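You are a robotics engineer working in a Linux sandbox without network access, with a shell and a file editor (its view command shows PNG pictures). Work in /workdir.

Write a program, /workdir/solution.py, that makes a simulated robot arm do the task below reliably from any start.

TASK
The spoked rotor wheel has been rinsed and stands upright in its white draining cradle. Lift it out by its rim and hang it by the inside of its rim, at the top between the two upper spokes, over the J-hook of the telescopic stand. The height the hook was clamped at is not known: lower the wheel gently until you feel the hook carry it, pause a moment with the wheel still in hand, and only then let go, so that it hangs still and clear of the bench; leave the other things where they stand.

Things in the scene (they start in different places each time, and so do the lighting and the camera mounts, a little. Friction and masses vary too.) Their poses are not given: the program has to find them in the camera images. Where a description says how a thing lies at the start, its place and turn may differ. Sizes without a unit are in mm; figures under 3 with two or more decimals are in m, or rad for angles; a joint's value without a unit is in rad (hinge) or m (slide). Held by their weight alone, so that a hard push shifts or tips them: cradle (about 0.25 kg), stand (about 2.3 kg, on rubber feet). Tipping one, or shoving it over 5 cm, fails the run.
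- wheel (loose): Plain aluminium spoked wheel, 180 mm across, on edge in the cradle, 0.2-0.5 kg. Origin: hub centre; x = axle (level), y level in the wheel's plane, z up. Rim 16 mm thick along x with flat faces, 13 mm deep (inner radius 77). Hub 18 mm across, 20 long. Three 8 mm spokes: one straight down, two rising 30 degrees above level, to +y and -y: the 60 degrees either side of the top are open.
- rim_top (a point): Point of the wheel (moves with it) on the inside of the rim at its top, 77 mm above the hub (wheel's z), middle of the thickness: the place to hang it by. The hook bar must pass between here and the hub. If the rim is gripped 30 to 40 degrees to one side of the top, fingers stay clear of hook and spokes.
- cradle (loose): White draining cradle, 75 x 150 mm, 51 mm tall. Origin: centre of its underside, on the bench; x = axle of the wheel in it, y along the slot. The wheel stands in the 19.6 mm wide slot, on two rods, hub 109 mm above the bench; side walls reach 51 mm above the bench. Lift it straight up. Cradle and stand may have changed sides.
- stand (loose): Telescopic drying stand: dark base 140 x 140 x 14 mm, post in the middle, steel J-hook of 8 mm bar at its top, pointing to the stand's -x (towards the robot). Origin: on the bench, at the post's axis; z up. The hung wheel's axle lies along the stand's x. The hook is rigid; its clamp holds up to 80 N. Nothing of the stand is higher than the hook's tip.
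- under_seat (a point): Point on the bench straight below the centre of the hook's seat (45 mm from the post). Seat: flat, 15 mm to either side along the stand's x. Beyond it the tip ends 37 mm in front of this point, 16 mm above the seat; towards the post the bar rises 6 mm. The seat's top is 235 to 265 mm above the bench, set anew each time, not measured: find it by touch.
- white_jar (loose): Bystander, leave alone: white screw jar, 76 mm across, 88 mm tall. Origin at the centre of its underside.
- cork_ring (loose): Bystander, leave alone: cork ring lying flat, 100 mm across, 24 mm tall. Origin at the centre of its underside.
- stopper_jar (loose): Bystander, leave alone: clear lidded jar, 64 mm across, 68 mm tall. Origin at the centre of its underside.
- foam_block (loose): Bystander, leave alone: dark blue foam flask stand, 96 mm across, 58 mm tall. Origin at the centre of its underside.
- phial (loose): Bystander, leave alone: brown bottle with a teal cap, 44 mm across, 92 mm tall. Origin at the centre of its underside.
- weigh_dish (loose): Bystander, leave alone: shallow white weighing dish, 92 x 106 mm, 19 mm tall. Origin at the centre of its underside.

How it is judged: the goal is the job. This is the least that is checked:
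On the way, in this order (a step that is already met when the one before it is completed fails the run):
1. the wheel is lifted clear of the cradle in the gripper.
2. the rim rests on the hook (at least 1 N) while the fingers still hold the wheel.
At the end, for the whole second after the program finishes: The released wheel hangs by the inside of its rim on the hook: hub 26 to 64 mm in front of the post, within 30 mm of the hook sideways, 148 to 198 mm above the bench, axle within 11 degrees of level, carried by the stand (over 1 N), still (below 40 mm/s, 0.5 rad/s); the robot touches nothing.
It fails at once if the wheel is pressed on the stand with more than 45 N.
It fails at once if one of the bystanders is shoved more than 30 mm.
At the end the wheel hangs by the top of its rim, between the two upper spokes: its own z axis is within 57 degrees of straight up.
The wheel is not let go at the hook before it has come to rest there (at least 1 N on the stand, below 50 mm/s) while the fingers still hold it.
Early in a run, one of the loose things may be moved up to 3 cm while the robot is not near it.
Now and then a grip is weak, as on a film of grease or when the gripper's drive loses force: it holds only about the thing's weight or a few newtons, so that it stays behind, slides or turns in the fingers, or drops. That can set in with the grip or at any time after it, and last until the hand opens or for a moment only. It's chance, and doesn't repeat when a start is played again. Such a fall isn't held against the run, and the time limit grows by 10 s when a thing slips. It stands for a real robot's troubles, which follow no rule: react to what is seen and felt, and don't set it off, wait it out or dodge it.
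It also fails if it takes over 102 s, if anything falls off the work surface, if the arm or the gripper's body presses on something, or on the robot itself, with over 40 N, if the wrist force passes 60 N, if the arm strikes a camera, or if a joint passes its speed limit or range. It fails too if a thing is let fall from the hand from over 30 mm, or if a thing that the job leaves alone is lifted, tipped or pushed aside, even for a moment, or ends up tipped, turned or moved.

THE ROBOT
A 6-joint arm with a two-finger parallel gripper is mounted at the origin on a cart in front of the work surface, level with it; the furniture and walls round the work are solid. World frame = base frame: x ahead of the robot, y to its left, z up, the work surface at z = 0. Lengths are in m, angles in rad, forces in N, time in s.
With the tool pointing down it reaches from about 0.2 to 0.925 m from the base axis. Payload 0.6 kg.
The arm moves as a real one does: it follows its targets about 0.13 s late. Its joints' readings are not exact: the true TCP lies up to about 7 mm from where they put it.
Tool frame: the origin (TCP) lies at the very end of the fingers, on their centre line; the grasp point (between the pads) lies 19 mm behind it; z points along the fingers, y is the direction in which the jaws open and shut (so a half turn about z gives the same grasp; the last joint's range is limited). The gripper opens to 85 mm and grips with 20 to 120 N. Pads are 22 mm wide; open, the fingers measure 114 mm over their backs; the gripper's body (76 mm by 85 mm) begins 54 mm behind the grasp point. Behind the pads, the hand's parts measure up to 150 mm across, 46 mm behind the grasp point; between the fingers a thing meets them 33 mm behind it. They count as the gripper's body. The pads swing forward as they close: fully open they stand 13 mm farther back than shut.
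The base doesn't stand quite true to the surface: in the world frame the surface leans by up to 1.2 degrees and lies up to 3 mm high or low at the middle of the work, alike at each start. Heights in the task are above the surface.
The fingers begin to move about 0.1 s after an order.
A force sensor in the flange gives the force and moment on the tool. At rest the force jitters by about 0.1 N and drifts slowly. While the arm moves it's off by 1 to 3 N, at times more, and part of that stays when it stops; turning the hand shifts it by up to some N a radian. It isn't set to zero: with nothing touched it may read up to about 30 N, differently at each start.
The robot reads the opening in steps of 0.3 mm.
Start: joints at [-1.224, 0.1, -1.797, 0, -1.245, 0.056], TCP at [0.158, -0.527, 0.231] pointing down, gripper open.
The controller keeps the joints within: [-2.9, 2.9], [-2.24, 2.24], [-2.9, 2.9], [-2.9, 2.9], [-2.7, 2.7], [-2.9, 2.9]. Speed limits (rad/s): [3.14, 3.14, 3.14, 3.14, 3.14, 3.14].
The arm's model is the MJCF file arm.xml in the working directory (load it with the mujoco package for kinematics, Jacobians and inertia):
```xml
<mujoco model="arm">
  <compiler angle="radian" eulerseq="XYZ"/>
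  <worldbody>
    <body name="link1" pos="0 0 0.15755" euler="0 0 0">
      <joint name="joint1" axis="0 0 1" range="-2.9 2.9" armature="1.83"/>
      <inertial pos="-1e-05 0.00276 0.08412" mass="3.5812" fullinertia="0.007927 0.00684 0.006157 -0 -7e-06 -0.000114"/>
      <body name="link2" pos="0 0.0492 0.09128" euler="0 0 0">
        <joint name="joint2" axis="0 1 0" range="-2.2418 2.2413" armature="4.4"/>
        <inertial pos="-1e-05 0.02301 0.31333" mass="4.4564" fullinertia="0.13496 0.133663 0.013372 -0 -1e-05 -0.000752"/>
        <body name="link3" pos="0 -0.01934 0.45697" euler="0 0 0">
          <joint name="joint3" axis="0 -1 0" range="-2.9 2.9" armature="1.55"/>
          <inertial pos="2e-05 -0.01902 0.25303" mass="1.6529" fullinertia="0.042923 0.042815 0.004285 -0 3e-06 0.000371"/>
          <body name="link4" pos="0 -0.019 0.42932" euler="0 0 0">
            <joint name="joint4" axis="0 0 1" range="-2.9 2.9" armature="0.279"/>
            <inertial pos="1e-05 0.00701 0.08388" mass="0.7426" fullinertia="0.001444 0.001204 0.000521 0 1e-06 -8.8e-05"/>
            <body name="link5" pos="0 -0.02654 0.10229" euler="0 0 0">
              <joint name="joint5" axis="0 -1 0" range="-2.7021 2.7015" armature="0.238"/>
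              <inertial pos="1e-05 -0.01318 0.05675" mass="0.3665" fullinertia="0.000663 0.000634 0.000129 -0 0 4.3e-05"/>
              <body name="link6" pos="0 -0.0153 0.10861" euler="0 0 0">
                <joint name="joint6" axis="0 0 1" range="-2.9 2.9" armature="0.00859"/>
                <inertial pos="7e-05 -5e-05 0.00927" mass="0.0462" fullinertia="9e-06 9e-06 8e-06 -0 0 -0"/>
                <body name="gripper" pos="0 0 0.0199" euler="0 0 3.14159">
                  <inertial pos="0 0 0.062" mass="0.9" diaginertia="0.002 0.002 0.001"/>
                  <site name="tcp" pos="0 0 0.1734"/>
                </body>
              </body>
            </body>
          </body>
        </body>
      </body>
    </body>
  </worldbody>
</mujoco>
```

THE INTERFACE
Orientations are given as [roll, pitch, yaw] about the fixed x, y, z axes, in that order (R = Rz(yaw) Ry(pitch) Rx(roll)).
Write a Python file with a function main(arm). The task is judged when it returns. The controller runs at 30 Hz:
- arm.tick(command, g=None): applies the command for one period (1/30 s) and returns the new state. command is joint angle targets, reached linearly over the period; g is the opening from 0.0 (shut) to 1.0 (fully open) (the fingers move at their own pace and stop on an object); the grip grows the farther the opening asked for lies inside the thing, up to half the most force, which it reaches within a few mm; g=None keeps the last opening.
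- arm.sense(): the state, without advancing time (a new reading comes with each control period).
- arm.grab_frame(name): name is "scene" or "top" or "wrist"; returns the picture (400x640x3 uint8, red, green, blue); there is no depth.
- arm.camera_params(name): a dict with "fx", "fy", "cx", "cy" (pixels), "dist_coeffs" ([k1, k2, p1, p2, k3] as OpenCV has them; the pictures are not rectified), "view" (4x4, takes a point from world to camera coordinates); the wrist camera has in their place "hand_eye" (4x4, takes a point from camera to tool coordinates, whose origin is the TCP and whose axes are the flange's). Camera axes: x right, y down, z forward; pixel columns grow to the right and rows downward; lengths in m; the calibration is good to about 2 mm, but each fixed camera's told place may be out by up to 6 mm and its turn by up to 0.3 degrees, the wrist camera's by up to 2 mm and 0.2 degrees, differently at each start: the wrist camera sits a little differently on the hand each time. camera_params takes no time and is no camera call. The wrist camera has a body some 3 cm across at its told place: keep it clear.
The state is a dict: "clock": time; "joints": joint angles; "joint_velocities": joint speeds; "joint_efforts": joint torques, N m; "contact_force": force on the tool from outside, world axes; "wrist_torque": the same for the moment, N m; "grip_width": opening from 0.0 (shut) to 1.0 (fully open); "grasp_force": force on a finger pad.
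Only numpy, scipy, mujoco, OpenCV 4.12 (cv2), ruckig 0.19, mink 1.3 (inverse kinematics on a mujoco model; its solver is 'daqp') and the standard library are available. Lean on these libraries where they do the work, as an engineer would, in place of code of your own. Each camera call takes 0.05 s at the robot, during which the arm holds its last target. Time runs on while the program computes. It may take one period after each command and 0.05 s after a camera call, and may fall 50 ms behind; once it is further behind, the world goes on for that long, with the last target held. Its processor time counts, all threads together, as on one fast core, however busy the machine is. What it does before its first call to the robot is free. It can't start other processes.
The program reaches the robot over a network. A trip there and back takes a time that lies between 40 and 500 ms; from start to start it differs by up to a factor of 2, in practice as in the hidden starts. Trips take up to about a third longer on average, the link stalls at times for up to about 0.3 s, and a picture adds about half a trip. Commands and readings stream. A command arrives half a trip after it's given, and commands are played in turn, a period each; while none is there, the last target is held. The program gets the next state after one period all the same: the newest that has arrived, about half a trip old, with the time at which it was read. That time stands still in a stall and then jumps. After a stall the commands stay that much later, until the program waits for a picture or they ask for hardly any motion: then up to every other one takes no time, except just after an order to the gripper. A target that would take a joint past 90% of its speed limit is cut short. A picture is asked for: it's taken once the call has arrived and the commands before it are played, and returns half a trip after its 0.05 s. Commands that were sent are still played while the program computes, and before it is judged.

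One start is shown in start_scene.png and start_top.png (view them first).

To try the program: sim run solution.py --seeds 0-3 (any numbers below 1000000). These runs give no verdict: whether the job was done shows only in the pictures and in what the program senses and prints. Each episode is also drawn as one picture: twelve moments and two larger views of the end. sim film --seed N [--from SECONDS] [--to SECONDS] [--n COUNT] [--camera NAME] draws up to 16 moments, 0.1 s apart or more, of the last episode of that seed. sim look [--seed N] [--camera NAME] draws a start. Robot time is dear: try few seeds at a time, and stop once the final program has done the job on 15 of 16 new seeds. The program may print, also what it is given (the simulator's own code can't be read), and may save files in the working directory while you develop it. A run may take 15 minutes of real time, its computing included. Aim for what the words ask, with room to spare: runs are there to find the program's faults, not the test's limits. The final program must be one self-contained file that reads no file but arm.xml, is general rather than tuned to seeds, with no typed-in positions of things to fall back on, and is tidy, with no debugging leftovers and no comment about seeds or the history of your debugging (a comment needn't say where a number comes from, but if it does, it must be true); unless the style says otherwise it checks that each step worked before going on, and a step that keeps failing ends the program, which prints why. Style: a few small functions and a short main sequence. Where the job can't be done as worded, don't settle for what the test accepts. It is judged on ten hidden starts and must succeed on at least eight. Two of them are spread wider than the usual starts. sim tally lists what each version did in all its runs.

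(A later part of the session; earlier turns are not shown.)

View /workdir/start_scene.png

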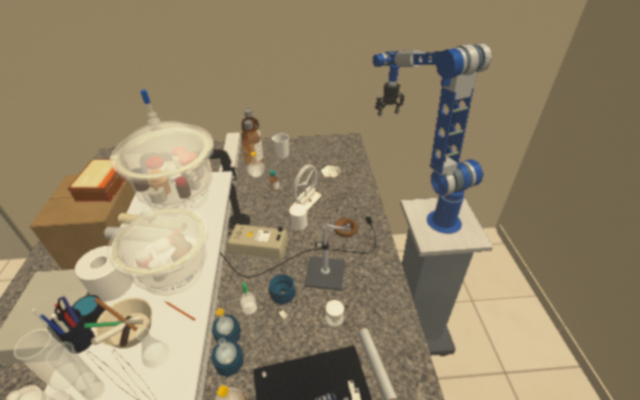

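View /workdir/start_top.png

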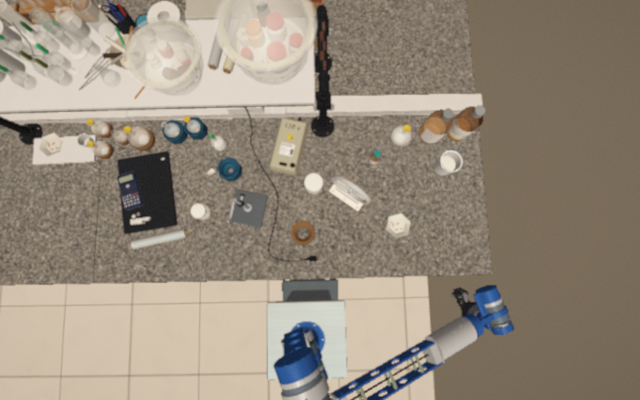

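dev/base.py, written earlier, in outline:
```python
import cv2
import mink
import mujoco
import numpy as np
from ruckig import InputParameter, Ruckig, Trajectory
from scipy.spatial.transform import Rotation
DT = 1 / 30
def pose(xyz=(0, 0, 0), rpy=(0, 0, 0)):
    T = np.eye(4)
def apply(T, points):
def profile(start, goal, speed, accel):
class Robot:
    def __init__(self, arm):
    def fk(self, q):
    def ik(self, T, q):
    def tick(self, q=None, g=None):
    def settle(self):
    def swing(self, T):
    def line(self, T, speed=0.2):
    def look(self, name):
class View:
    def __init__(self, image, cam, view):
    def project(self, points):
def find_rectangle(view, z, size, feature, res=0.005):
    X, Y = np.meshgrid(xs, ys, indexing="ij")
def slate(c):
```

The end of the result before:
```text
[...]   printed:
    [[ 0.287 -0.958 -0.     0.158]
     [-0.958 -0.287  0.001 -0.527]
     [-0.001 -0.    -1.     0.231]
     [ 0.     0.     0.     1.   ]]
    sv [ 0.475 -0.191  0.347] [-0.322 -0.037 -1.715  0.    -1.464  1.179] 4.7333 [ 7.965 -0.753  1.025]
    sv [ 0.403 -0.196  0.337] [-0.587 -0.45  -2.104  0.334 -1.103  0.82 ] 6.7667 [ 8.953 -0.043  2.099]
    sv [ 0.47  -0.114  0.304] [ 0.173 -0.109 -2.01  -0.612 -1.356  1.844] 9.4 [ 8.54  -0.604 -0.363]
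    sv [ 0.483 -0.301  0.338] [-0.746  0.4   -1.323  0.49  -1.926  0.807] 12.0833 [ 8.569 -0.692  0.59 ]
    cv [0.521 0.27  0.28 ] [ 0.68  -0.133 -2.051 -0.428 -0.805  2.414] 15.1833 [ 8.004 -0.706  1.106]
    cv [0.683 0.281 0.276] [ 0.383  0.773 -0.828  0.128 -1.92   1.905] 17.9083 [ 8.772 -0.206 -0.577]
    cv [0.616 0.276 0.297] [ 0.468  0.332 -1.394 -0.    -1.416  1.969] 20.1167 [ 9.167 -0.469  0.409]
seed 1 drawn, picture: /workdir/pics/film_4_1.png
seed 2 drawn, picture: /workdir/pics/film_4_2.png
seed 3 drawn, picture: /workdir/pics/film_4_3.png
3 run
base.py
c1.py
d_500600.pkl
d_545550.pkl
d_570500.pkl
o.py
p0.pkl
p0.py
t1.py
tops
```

```bash
cd /workdir; python - <<'E'
import pickle,glob,cv2,numpy as np
Ds=[pickle.load(open(f,'rb')) for f in sorted(glob.glob('dev/d_*.pkl'))]
for k in('sv','cv'):
    cv2.imwrite(f'm_{k}.png',np.hstack([np.vstack([v['image'][...,::-1] for v in D[k]]) for D in Ds]))
E
```

View /workdir/m_sv.png

View /workdir/m_cv.png

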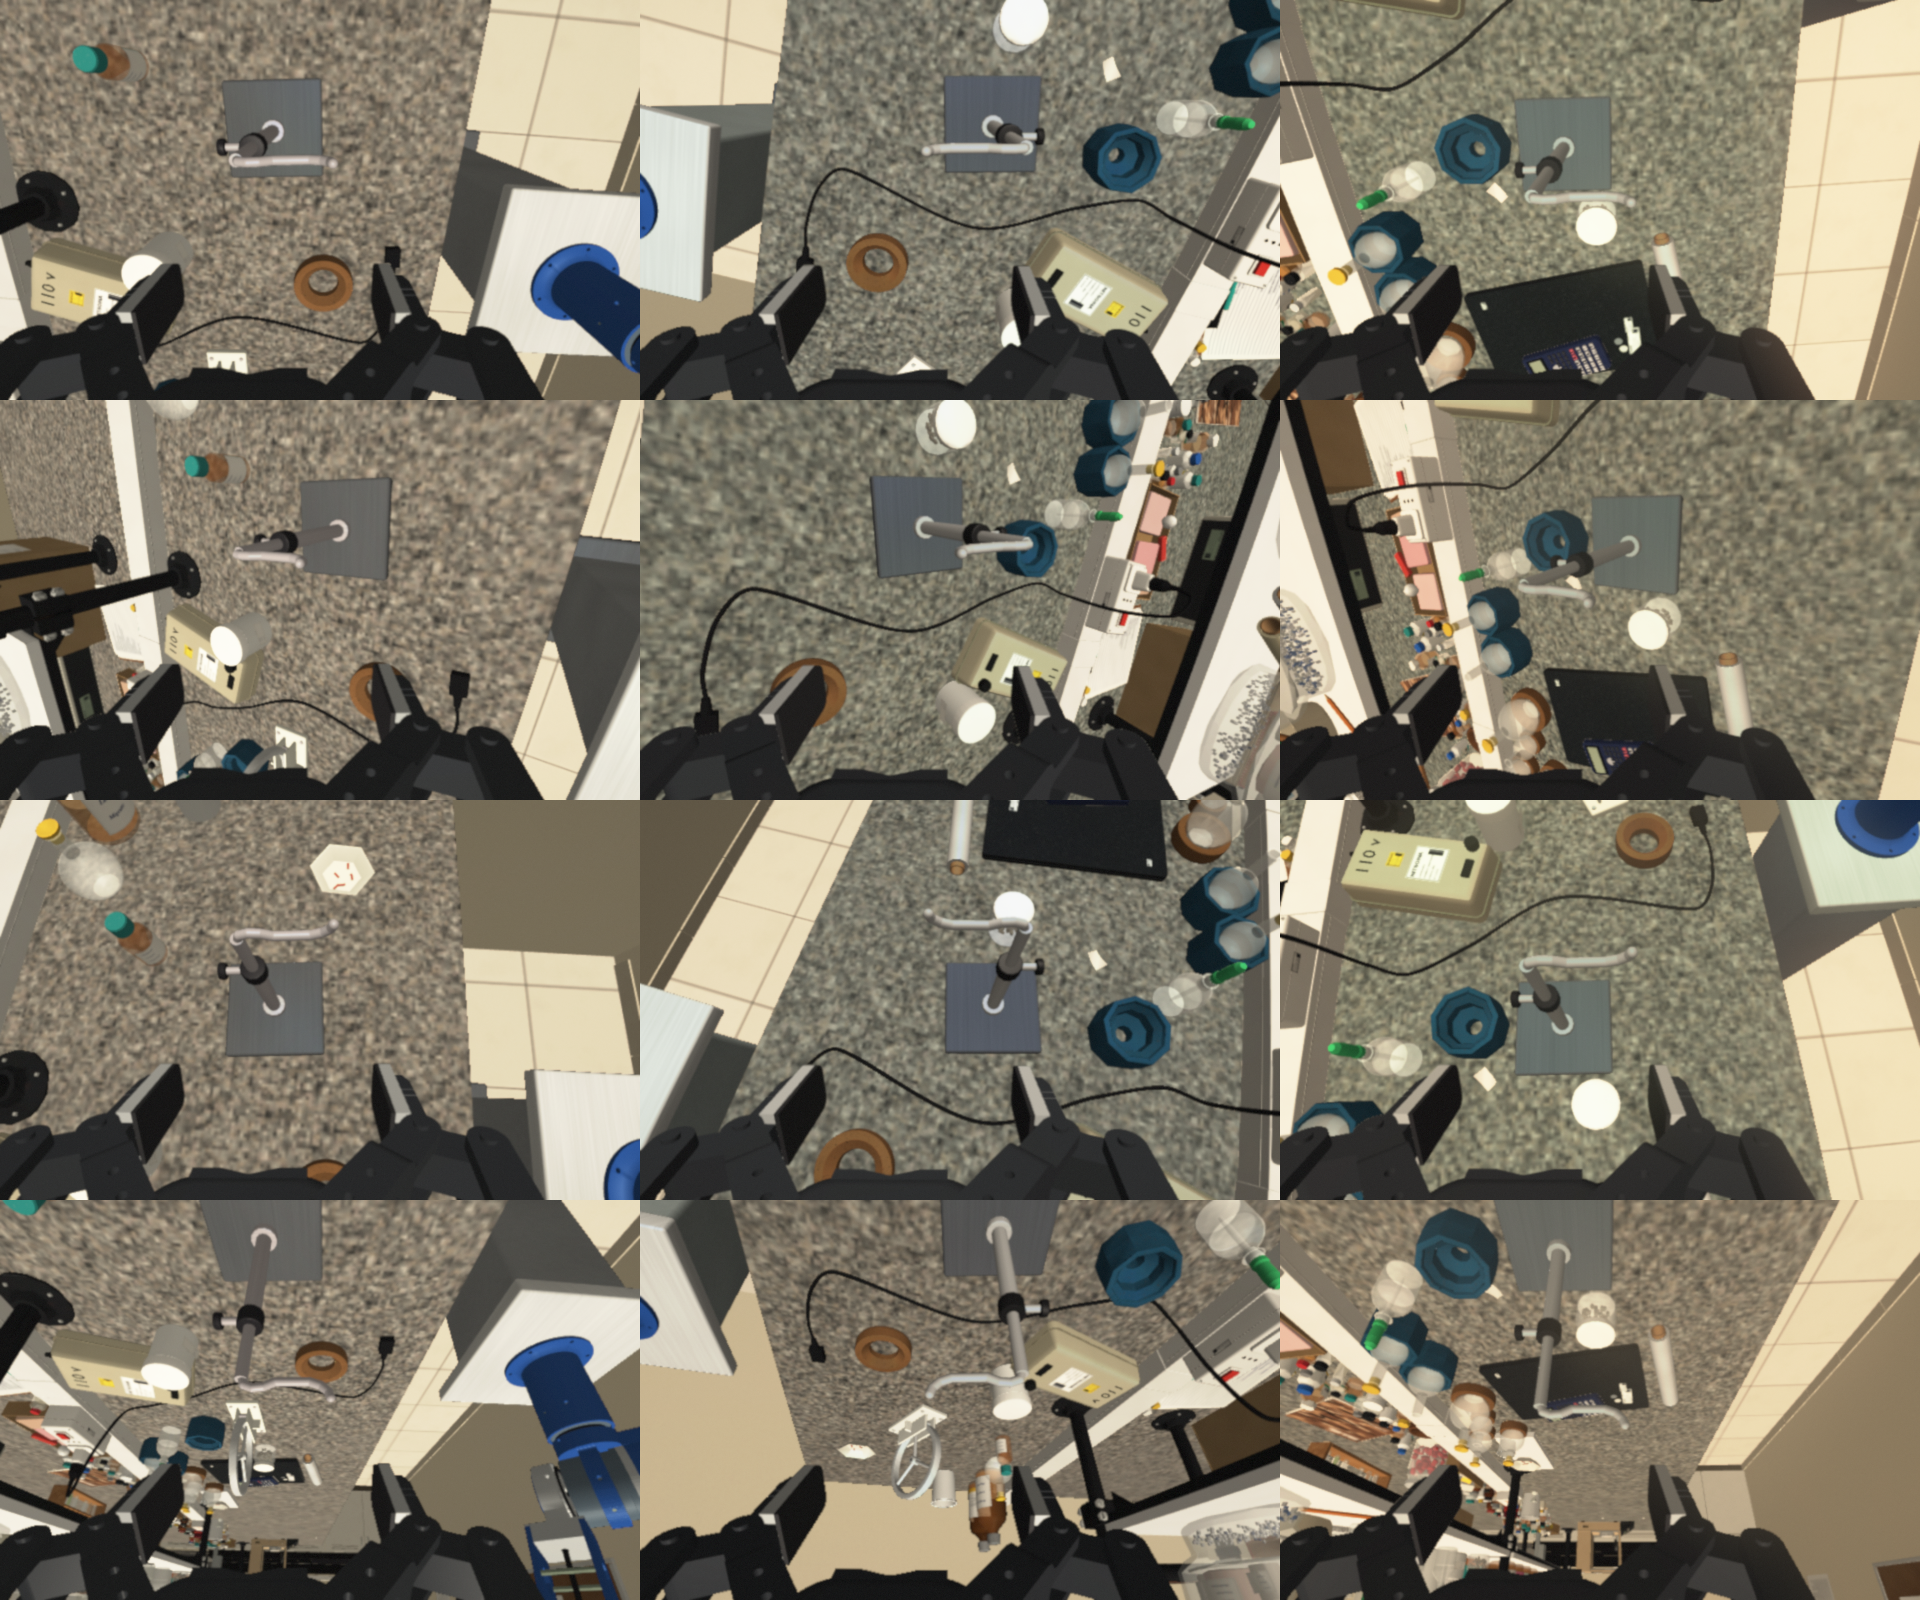

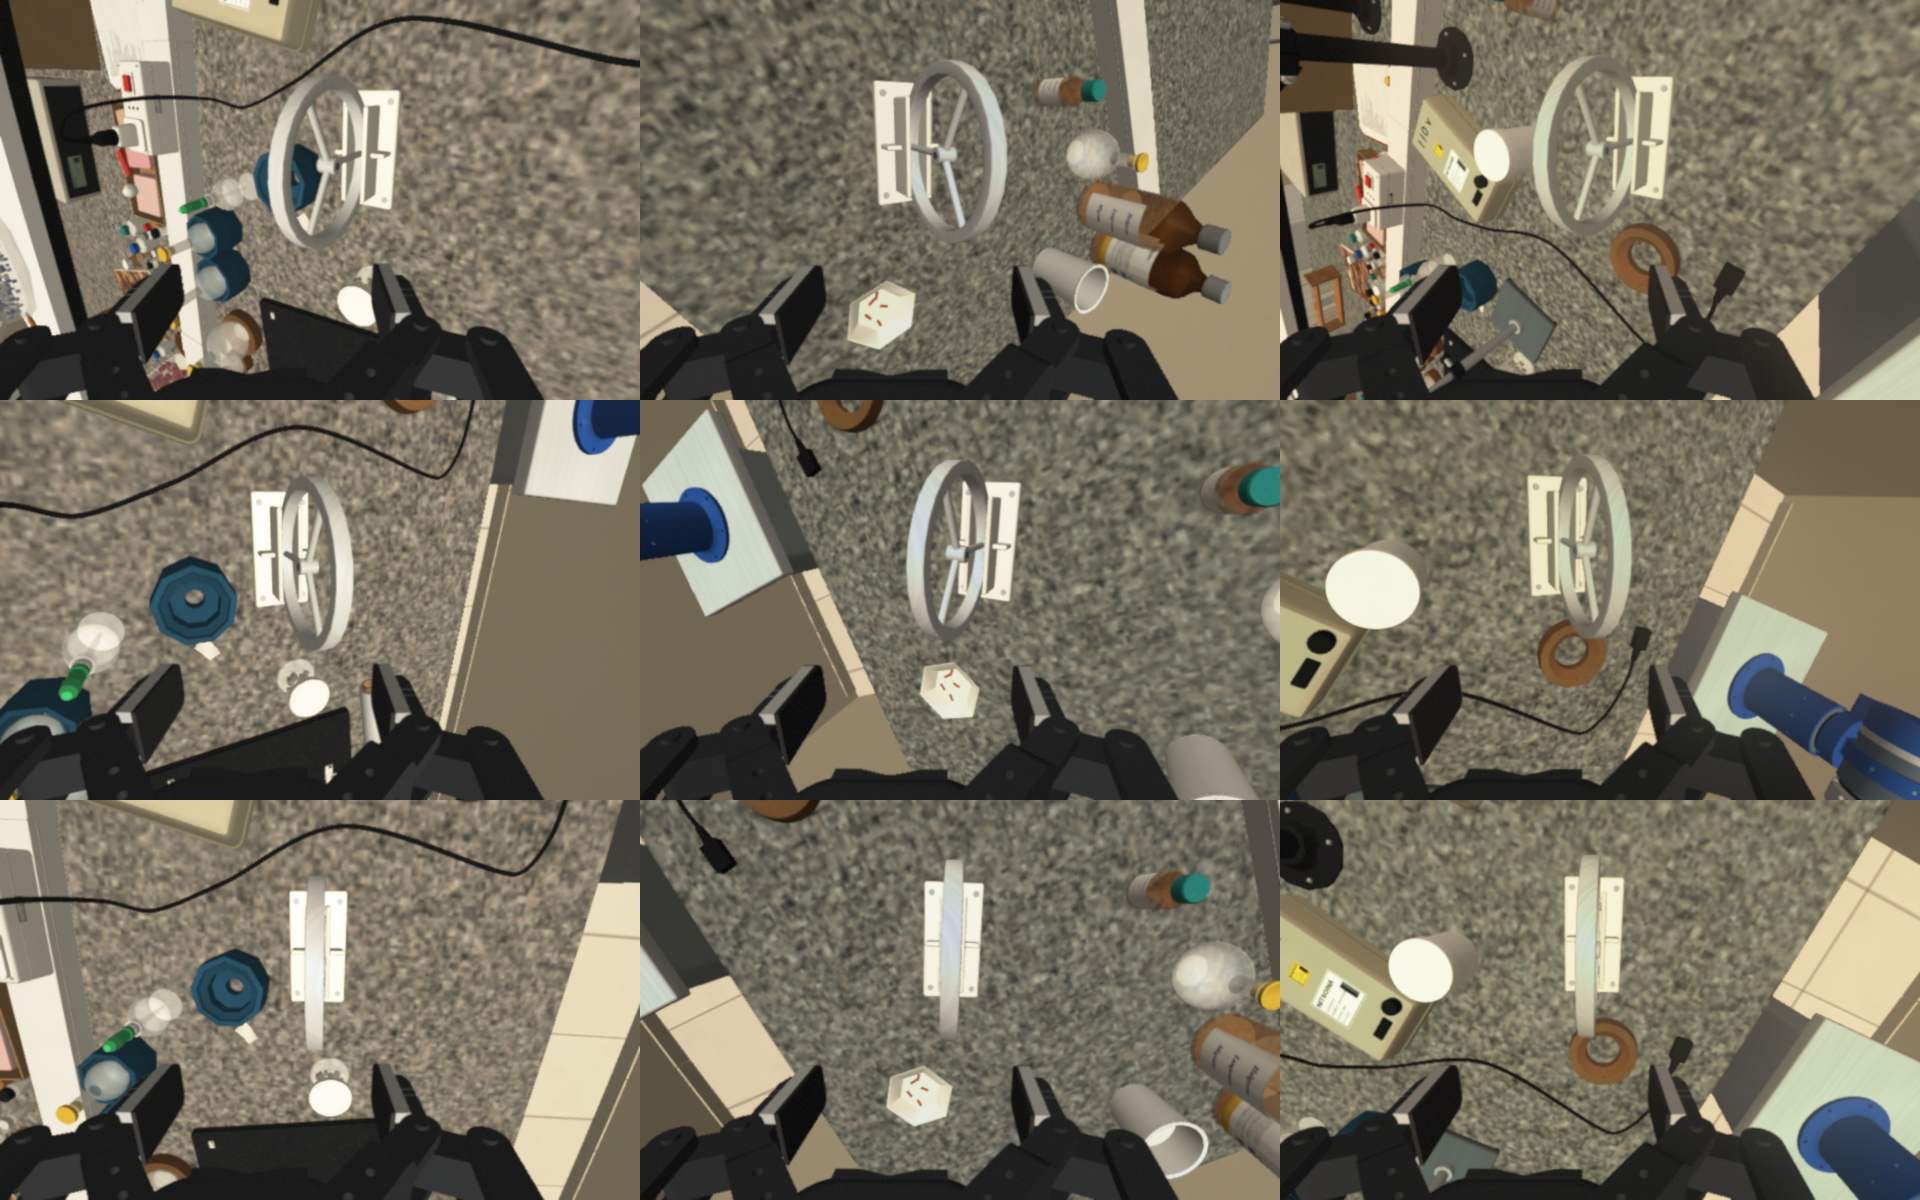

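```bash
cd /workdir; cat > dev/vis.py <<'E'
from base import *
from scipy.optimize import least_squares
from itertools import product

def unit(v):
    return v / np.maximum(np.linalg.norm(v, axis=-1, keepdims=True), 1e-9)

class View(View):
    def __init__(self, image, cam, view):
        self.image, self.cam, self.view = image, cam, np.asarray(view)
        self.eye = np.linalg.inv(self.view)[:3, 3]
        colour = np.log(cv2.GaussianBlur(image.astype(np.float32), (0, 0), 0.7) + 25)
        self.planes = np.dstack([colour.mean(2), 3 * (colour[..., 2] - colour[..., 0])])

def bar(a, b, radius, eye, n):
    """Outline of a round bar: points, tangents, outward directions."""
    a, b = np.asarray(a, float), np.asarray(b, float)
    axis = np.linspace(a, b, n)
    out = unit(np.cross(b - a, axis - eye))
    out = np.vstack([out, -out])
    return np.hstack([np.vstack([axis, axis]) + radius * out, np.tile(unit(b - a), (2 * n, 1)), out])

def wheel_outline(eye):
    a = np.radians(np.arange(0, 360, 5))
    radial = np.stack([0 * a, np.sin(a), np.cos(a)], 1)
    tangent = np.cross(radial, [1, 0, 0])
    parts = []
    for x, (r, sign) in product((-0.008, 0.008), ((0.09, 1), (0.077, -1))):
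        p = r * radial + [x, 0, 0]
        face = np.array([np.sign(x), 0, 0])
        keep = ((eye - p) @ face > 0) != (((eye - p) * radial).sum(1) * sign > 0)
        parts.append(np.hstack([p, tangent, face + sign * radial])[keep])
    for d in radial[[12, 36, 60]]:
        parts.append(bar(0.016 * d, 0.072 * d, 0.004, eye, 7))
    parts.append(bar([-.009,0,0],[.009,0,0],0.009,eye,6))
    e = np.vstack(parts)
    # hidden by the rim
    ray = eye - e[:, :3]
    s = np.arange(0.004, 0.19, 0.002)[:, None, None]
    q = e[:, :3] + 0.001 * unit(e[:, 6:]) + s * unit(ray)
    q2 = e[:, :3] + 0.001 * unit(e[:, 6:]) - s * unit(ray)
    q = np.vstack([q,q2])
    r = np.hypot(q[..., 1], q[..., 2])
    return e[~((abs(q[..., 0]) < 0.008) & (r > 0.077) & (r < 0.09)).any(0)]

def base_outline(eye):
    parts = []
    for out in np.array([[1, 0, 0], [-1, 0, 0], [0, 1, 0], [0, -1, 0]]):
        along = np.cross(out, [0, 0, 1])
        p = 0.07 * out + np.linspace(-0.062, 0.062, 16)[:, None] * along
        p[:, 2] = 0.001 if eye @ out > 0.07 else 0.014
        parts.append(np.hstack([p, np.tile(np.r_[along, out], (16, 1))]))
    return np.vstack(parts)

HOOK = np.array([[0.045,0,0.002],[0.029,0,0.002],[0.015,0,-0.004],[-0.015,0,-0.004],[-0.033,0,0.012]])
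def hook_outline(eye):
    parts = [bar(a, b, 0.004, eye, int(np.linalg.norm(b-a)/0.003)) for a, b in zip(HOOK, HOOK[1:])]
    d = unit(HOOK[-1]-HOOK[-2]); ray=unit(HOOK[-1]-eye); s=unit(np.cross(d,ray)); d=np.cross(ray,s)
    for a in np.linspace(-1,1,7):
        o=np.cos(a)*d+np.sin(a)*s
        parts.append(np.r_[HOOK[-1]+.004*o,np.cross(o,ray),o][None])
    return np.vstack(parts)

def edge_profiles(view, T, edges, plane, offsets):
    p = apply(T, edges[:, :3])
    uv = view.project(p)
    along = unit(view.project(p + 1e-3 * edges[:, 3:6] @ T[:3, :3].T) - uv)
    normal = along[:, ::-1] * [1, -1]
    normal *= np.sign(((view.project(p + 1e-3 * edges[:, 6:] @ T[:3, :3].T) - uv) * normal).sum(1, keepdims=True))
    def sample(k, t):
        at = uv[:, None] + (offsets[:, None] + k) * normal[:, None] + t * along[:, None]
        return cv2.remap(view.planes, at.astype(np.float32), None, cv2.INTER_LINEAR, borderMode=cv2.BORDER_REPLICATE)[..., plane]
    return uv, normal, sum(sample(-1, t) - sample(1, t) for t in (-2, 0, 2)) / 3

def search(views, outline, plane, T0, moves):
    edges = [outline(apply(np.linalg.inv(T0), v.eye)) for v in views]
    def score(T):
        return np.mean([np.tanh(edge_profiles(v, T, e, plane, np.zeros(1))[2] / 0.15).mean() for v, e in zip(views, edges)])
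    return max((T0 @ m for m in moves), key=score)

def fit(views, outline, plane, T, slack, reaches=(6, 4, 3, 2, 2), dbg=None):
    T0, x = T, np.zeros(6)
    place = lambda x: T0 @ pose(x[:3] , x[3:])
    for reach in reaches:
        offsets = np.arange(-reach, reach + .1, 0.25)
        found, total = [], 0
        for v in views:
            edges = outline(apply(np.linalg.inv(place(x)), v.eye))
            uv, normal, step = edge_profiles(v, place(x), edges, plane, offsets)
            k = step.argmax(1)
            inside = (abs(uv-[320,200])<[315,195]).all(1)
            good = (step.max(1) > 0.06) & (k > 0) & (k < len(offsets) - 1) & inside
            total += inside.sum()
            found.append((v, edges[good, :3], normal[good], (uv + offsets[k, None] * normal)[good], np.minimum(step.max(1)[good]/.2,1)))
        def residual(x):
            T = place(x)
            return np.concatenate([((v.project(apply(T, p)) - uv) * n).sum(1)*w for v, p, n, uv, w in found] )
        def full(y):
            r=residual(y*slack)
            return np.r_[np.sign(r)*np.sqrt(np.log1p(r*r)),y]
        x = least_squares(full, x/slack, max_nfev=6).x*slack
    r = residual(x)
    if dbg is not None: dbg.append((np.round(np.median(abs(r)),2), x))
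    return place(x), (abs(r) < 1).sum() / total

def draw(v, items, k=3, half=110):
    im=cv2.resize(v.image[...,::-1],None,fx=k,fy=k,interpolation=cv2.INTER_CUBIC)
    al=[]
    for outline,T in items:
        uv=v.project(apply(T,outline(apply(np.linalg.inv(T),v.eye))[:,:3])); al.append(uv)
        for p in uv: cv2.circle(im,tuple(((p+.5)*k-.5).round().astype(int).tolist()),1,(0,0,255),-1)
    c=(al[0].max(0)+al[0].min(0))/2*k
    return cv2.getRectSubPix(im,(2*half*k,2*half*k),tuple(map(float,c)))
E
cat > dev/t2.py <<'E'
import sys,pickle,time,glob;sys.path.insert(0,'dev')
from vis import *
np.set_printoptions(precision=4,suppress=True,linewidth=200)
def pp(T): return np.r_[T[:3,3]*1000,np.degrees(Rotation.from_matrix(T[:3,:3]).as_euler('xyz'))].round(1)
W=[];H=[]
for f in sorted(glob.glob('dev/d_*.pkl')):
    D=pickle.load(open(f,'rb'));sv=[View(**d) for d in D['sv']];cv=[View(**d) for d in D['cv']]
    s,c=D['s'],D['c'];t=time.time();dbg=[]
    T=pose((c[0],c[1],.109),(0,0,c[2]))
    g=np.arange(-.024,.025,.003)
    T=search(cv,wheel_outline,0,T,[pose((x,y,0),(0,0,a)) for x in g for y in g[::2] for a in(-.06,0,.06)])
    T,q=fit(cv,wheel_outline,0,T,np.array([.01,.01,.01,.1,.05,.1]),dbg=dbg);print('wheel',c,pp(T),q,dbg[-1],time.time()-t)
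    for pair in((0,1),(0,2),(1,2),(0,)):print('   ',pair,pp(fit([cv[i] for i in pair],wheel_outline,0,T,np.array([.01,.01,.01,.1,.05,.1]))[0]))
    W.append(np.hstack([draw(v,[(wheel_outline,T)]) for v in cv]))
    B=pose((s[0],s[1],0),(0,0,s[2]))
    B=search(sv[:3],base_outline,1,B,[pose((x,y,0),(0,0,a)) for x in g for y in g for a in(0,)])
    B,q=fit(sv[:3],base_outline,1,B,np.array([.01,.01,.005,.02,.02,.1]),dbg=dbg);print('base',s,pp(B),q,dbg[-1])
    K=pose(apply(pose(B[:3,3],(0,0,np.radians(pp(B)[5]))),[-.045,0,.25]),(0,0,np.radians(pp(B)[5])))
    K=search(sv,hook_outline,0,K,[pose((x,y,z)) for x in(-.004,0,.004) for y in np.arange(-.01,.011,.002) for z in np.arange(-.024,.025,.003)])
    K,q=fit(sv,hook_outline,0,K,np.array([.01,.01,.01,.01,.01,.01]),dbg=dbg);print('hook',pp(K),q,dbg[-1],apply(np.linalg.inv(B),K[:3,3]))
    for pair in((0,1),(0,2),(2,3),(0,3)):print('   ',pair,pp(fit([sv[i] for i in pair],hook_outline,0,K,np.ones(6)*.01)[0]))
    H.append(np.hstack([draw(v,[(hook_outline,K),(base_outline,B)],k=4,half=62) for v in sv]))
cv2.imwrite('m_cv.png',np.vstack(W));cv2.imwrite('m_sv.png',np.vstack(H))
E
python dev/t2.py
```

View /workdir/m_sv.png

View /workdir/m_cv.png

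```text
wheel [0.6    0.25   0.0698] [601.7 257.6 103.5  -0.1   0.3   3.8] 0.3325526932084309 (np.float64(0.4), array([-0.0008,  0.0015, -0.0055, -0.0013,  0.0053, -0.0032])) 0.6549935340881348
    (0, 1) [601.4 257.6 103.5  -0.3   0.    4.2]
    (0, 2) [601.6 256.9 102.2   1.    0.7   4. ]
    (1, 2) [601.  259.3 100.7  -2.9  -0.1   2.6]
    (0,) [602.7 257.3  99.4  -0.1   2.4   2.9]
base [ 0.5    -0.22    0.0698] [ 522.4 -220.    -7.2   -2.5    0.4    5.1] 0.6822916666666666 (np.float64(0.29), array([ 0.0014,  0.0014, -0.0072, -0.0434,  0.0078,  0.0188]))
hook [ 482.5 -221.4  237.1   -0.1    0.2    5. ] 0.626984126984127 (np.float64(0.63), array([ 0.0011,  0.0002,  0.0004, -0.001 ,  0.0041, -0.0016])) [-0.0418 -0.0084  0.2439]
    (0, 1) [ 482.5 -221.4  236.3    0.     0.4    5.3]
    (0, 2) [ 482.1 -221.5  236.5    0.     0.3    5. ]
    (2, 3) [ 482.6 -221.   237.2   -0.1    0.3    5. ]
    (0, 3) [ 482.7 -221.5  237.6   -0.     0.2    5. ]
wheel [ 0.55   -0.245  -0.4189] [ 543.5 -240.9  106.7    3.8   -1.   -23.7] 0.3295194508009153 (np.float64(0.49), array([ 0.0015,  0.0011, -0.0023,  0.0655, -0.0176, -0.0551])) 0.46117401123046875
    (0, 1) [ 543.5 -241.4  107.     3.2   -1.4  -23.9]
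    (0, 2) [ 543.  -246.5  102.8   -1.6   -0.1  -26.1]
    (1, 2) [ 546.5 -240.5  113.2    5.1   -0.9  -25.7]
    (0,) [ 546.7 -244.6   99.5    5.2    0.3  -22.9]
base [0.545  0.265  0.2793] [554.2 273.5 -18.4   1.6   3.6  16. ] 0.71875 (np.float64(0.49), array([-0.0008, -0.0034, -0.0184,  0.028 ,  0.0636,  0.0004]))
hook [513.1 266.4 239.9  -0.5  -0.6  15.3] 0.5198412698412699 (np.float64(0.78), array([-0.0005,  0.0005, -0.0008, -0.0096, -0.0112, -0.0129])) [-0.0578  0.0117  0.2549]
    (0, 1) [514.6 266.  235.6  -0.8  -0.4  15.3]
    (0, 2) [515.3 266.7 238.2  -0.6  -0.7  15.9]
    (2, 3) [515.3 267.  240.2  -0.5  -0.6  15.3]
    (0, 3) [514.8 266.7 240.   -0.5  -0.7  15.9]
wheel [ 0.5    -0.125   0.4189] [ 513.  -131.7  110.1   -5.7   -0.3   22.3] 0.3091684434968017 (np.float64(0.5), array([ 0.0001,  0.0006,  0.0011, -0.0997, -0.0052, -0.029 ])) 0.7001125812530518
    (0, 1) [ 512.5 -133.1  108.7   -6.8    0.3   22.3]
    (0, 2) [ 513.7 -132.2  106.6   -6.6   -0.2   22.5]
    (1, 2) [ 512.8 -130.7  112.7   -5.9   -0.3   22.4]
    (0,) [ 512.8 -132.3  109.    -5.5   -1.    23.1]
base [ 0.57    0.31   -0.0698] [582.1 330.8 -19.6  -0.5   1.5  -2.9] 0.6875 (np.float64(0.48), array([-0.0014,  0.0006, -0.0196, -0.0084,  0.0262,  0.0185]))
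hook [541.7 338.6 248.1   0.   -0.   -3. ] 0.5436507936507936 (np.float64(0.72), array([ 0.0003, -0.0003, -0.0003,  0.0005, -0.0005, -0.0015])) [-0.0477  0.0035  0.2666]
    (0, 1) [542.  338.6 247.3   0.1   0.1  -3. ]
    (0, 2) [542.  339.  247.    0.2  -0.   -2.7]
    (2, 3) [541.7 339.5 248.   -0.    0.3  -3. ]
    (0, 3) [541.4 338.8 248.2   0.1   0.2  -2.8]
```

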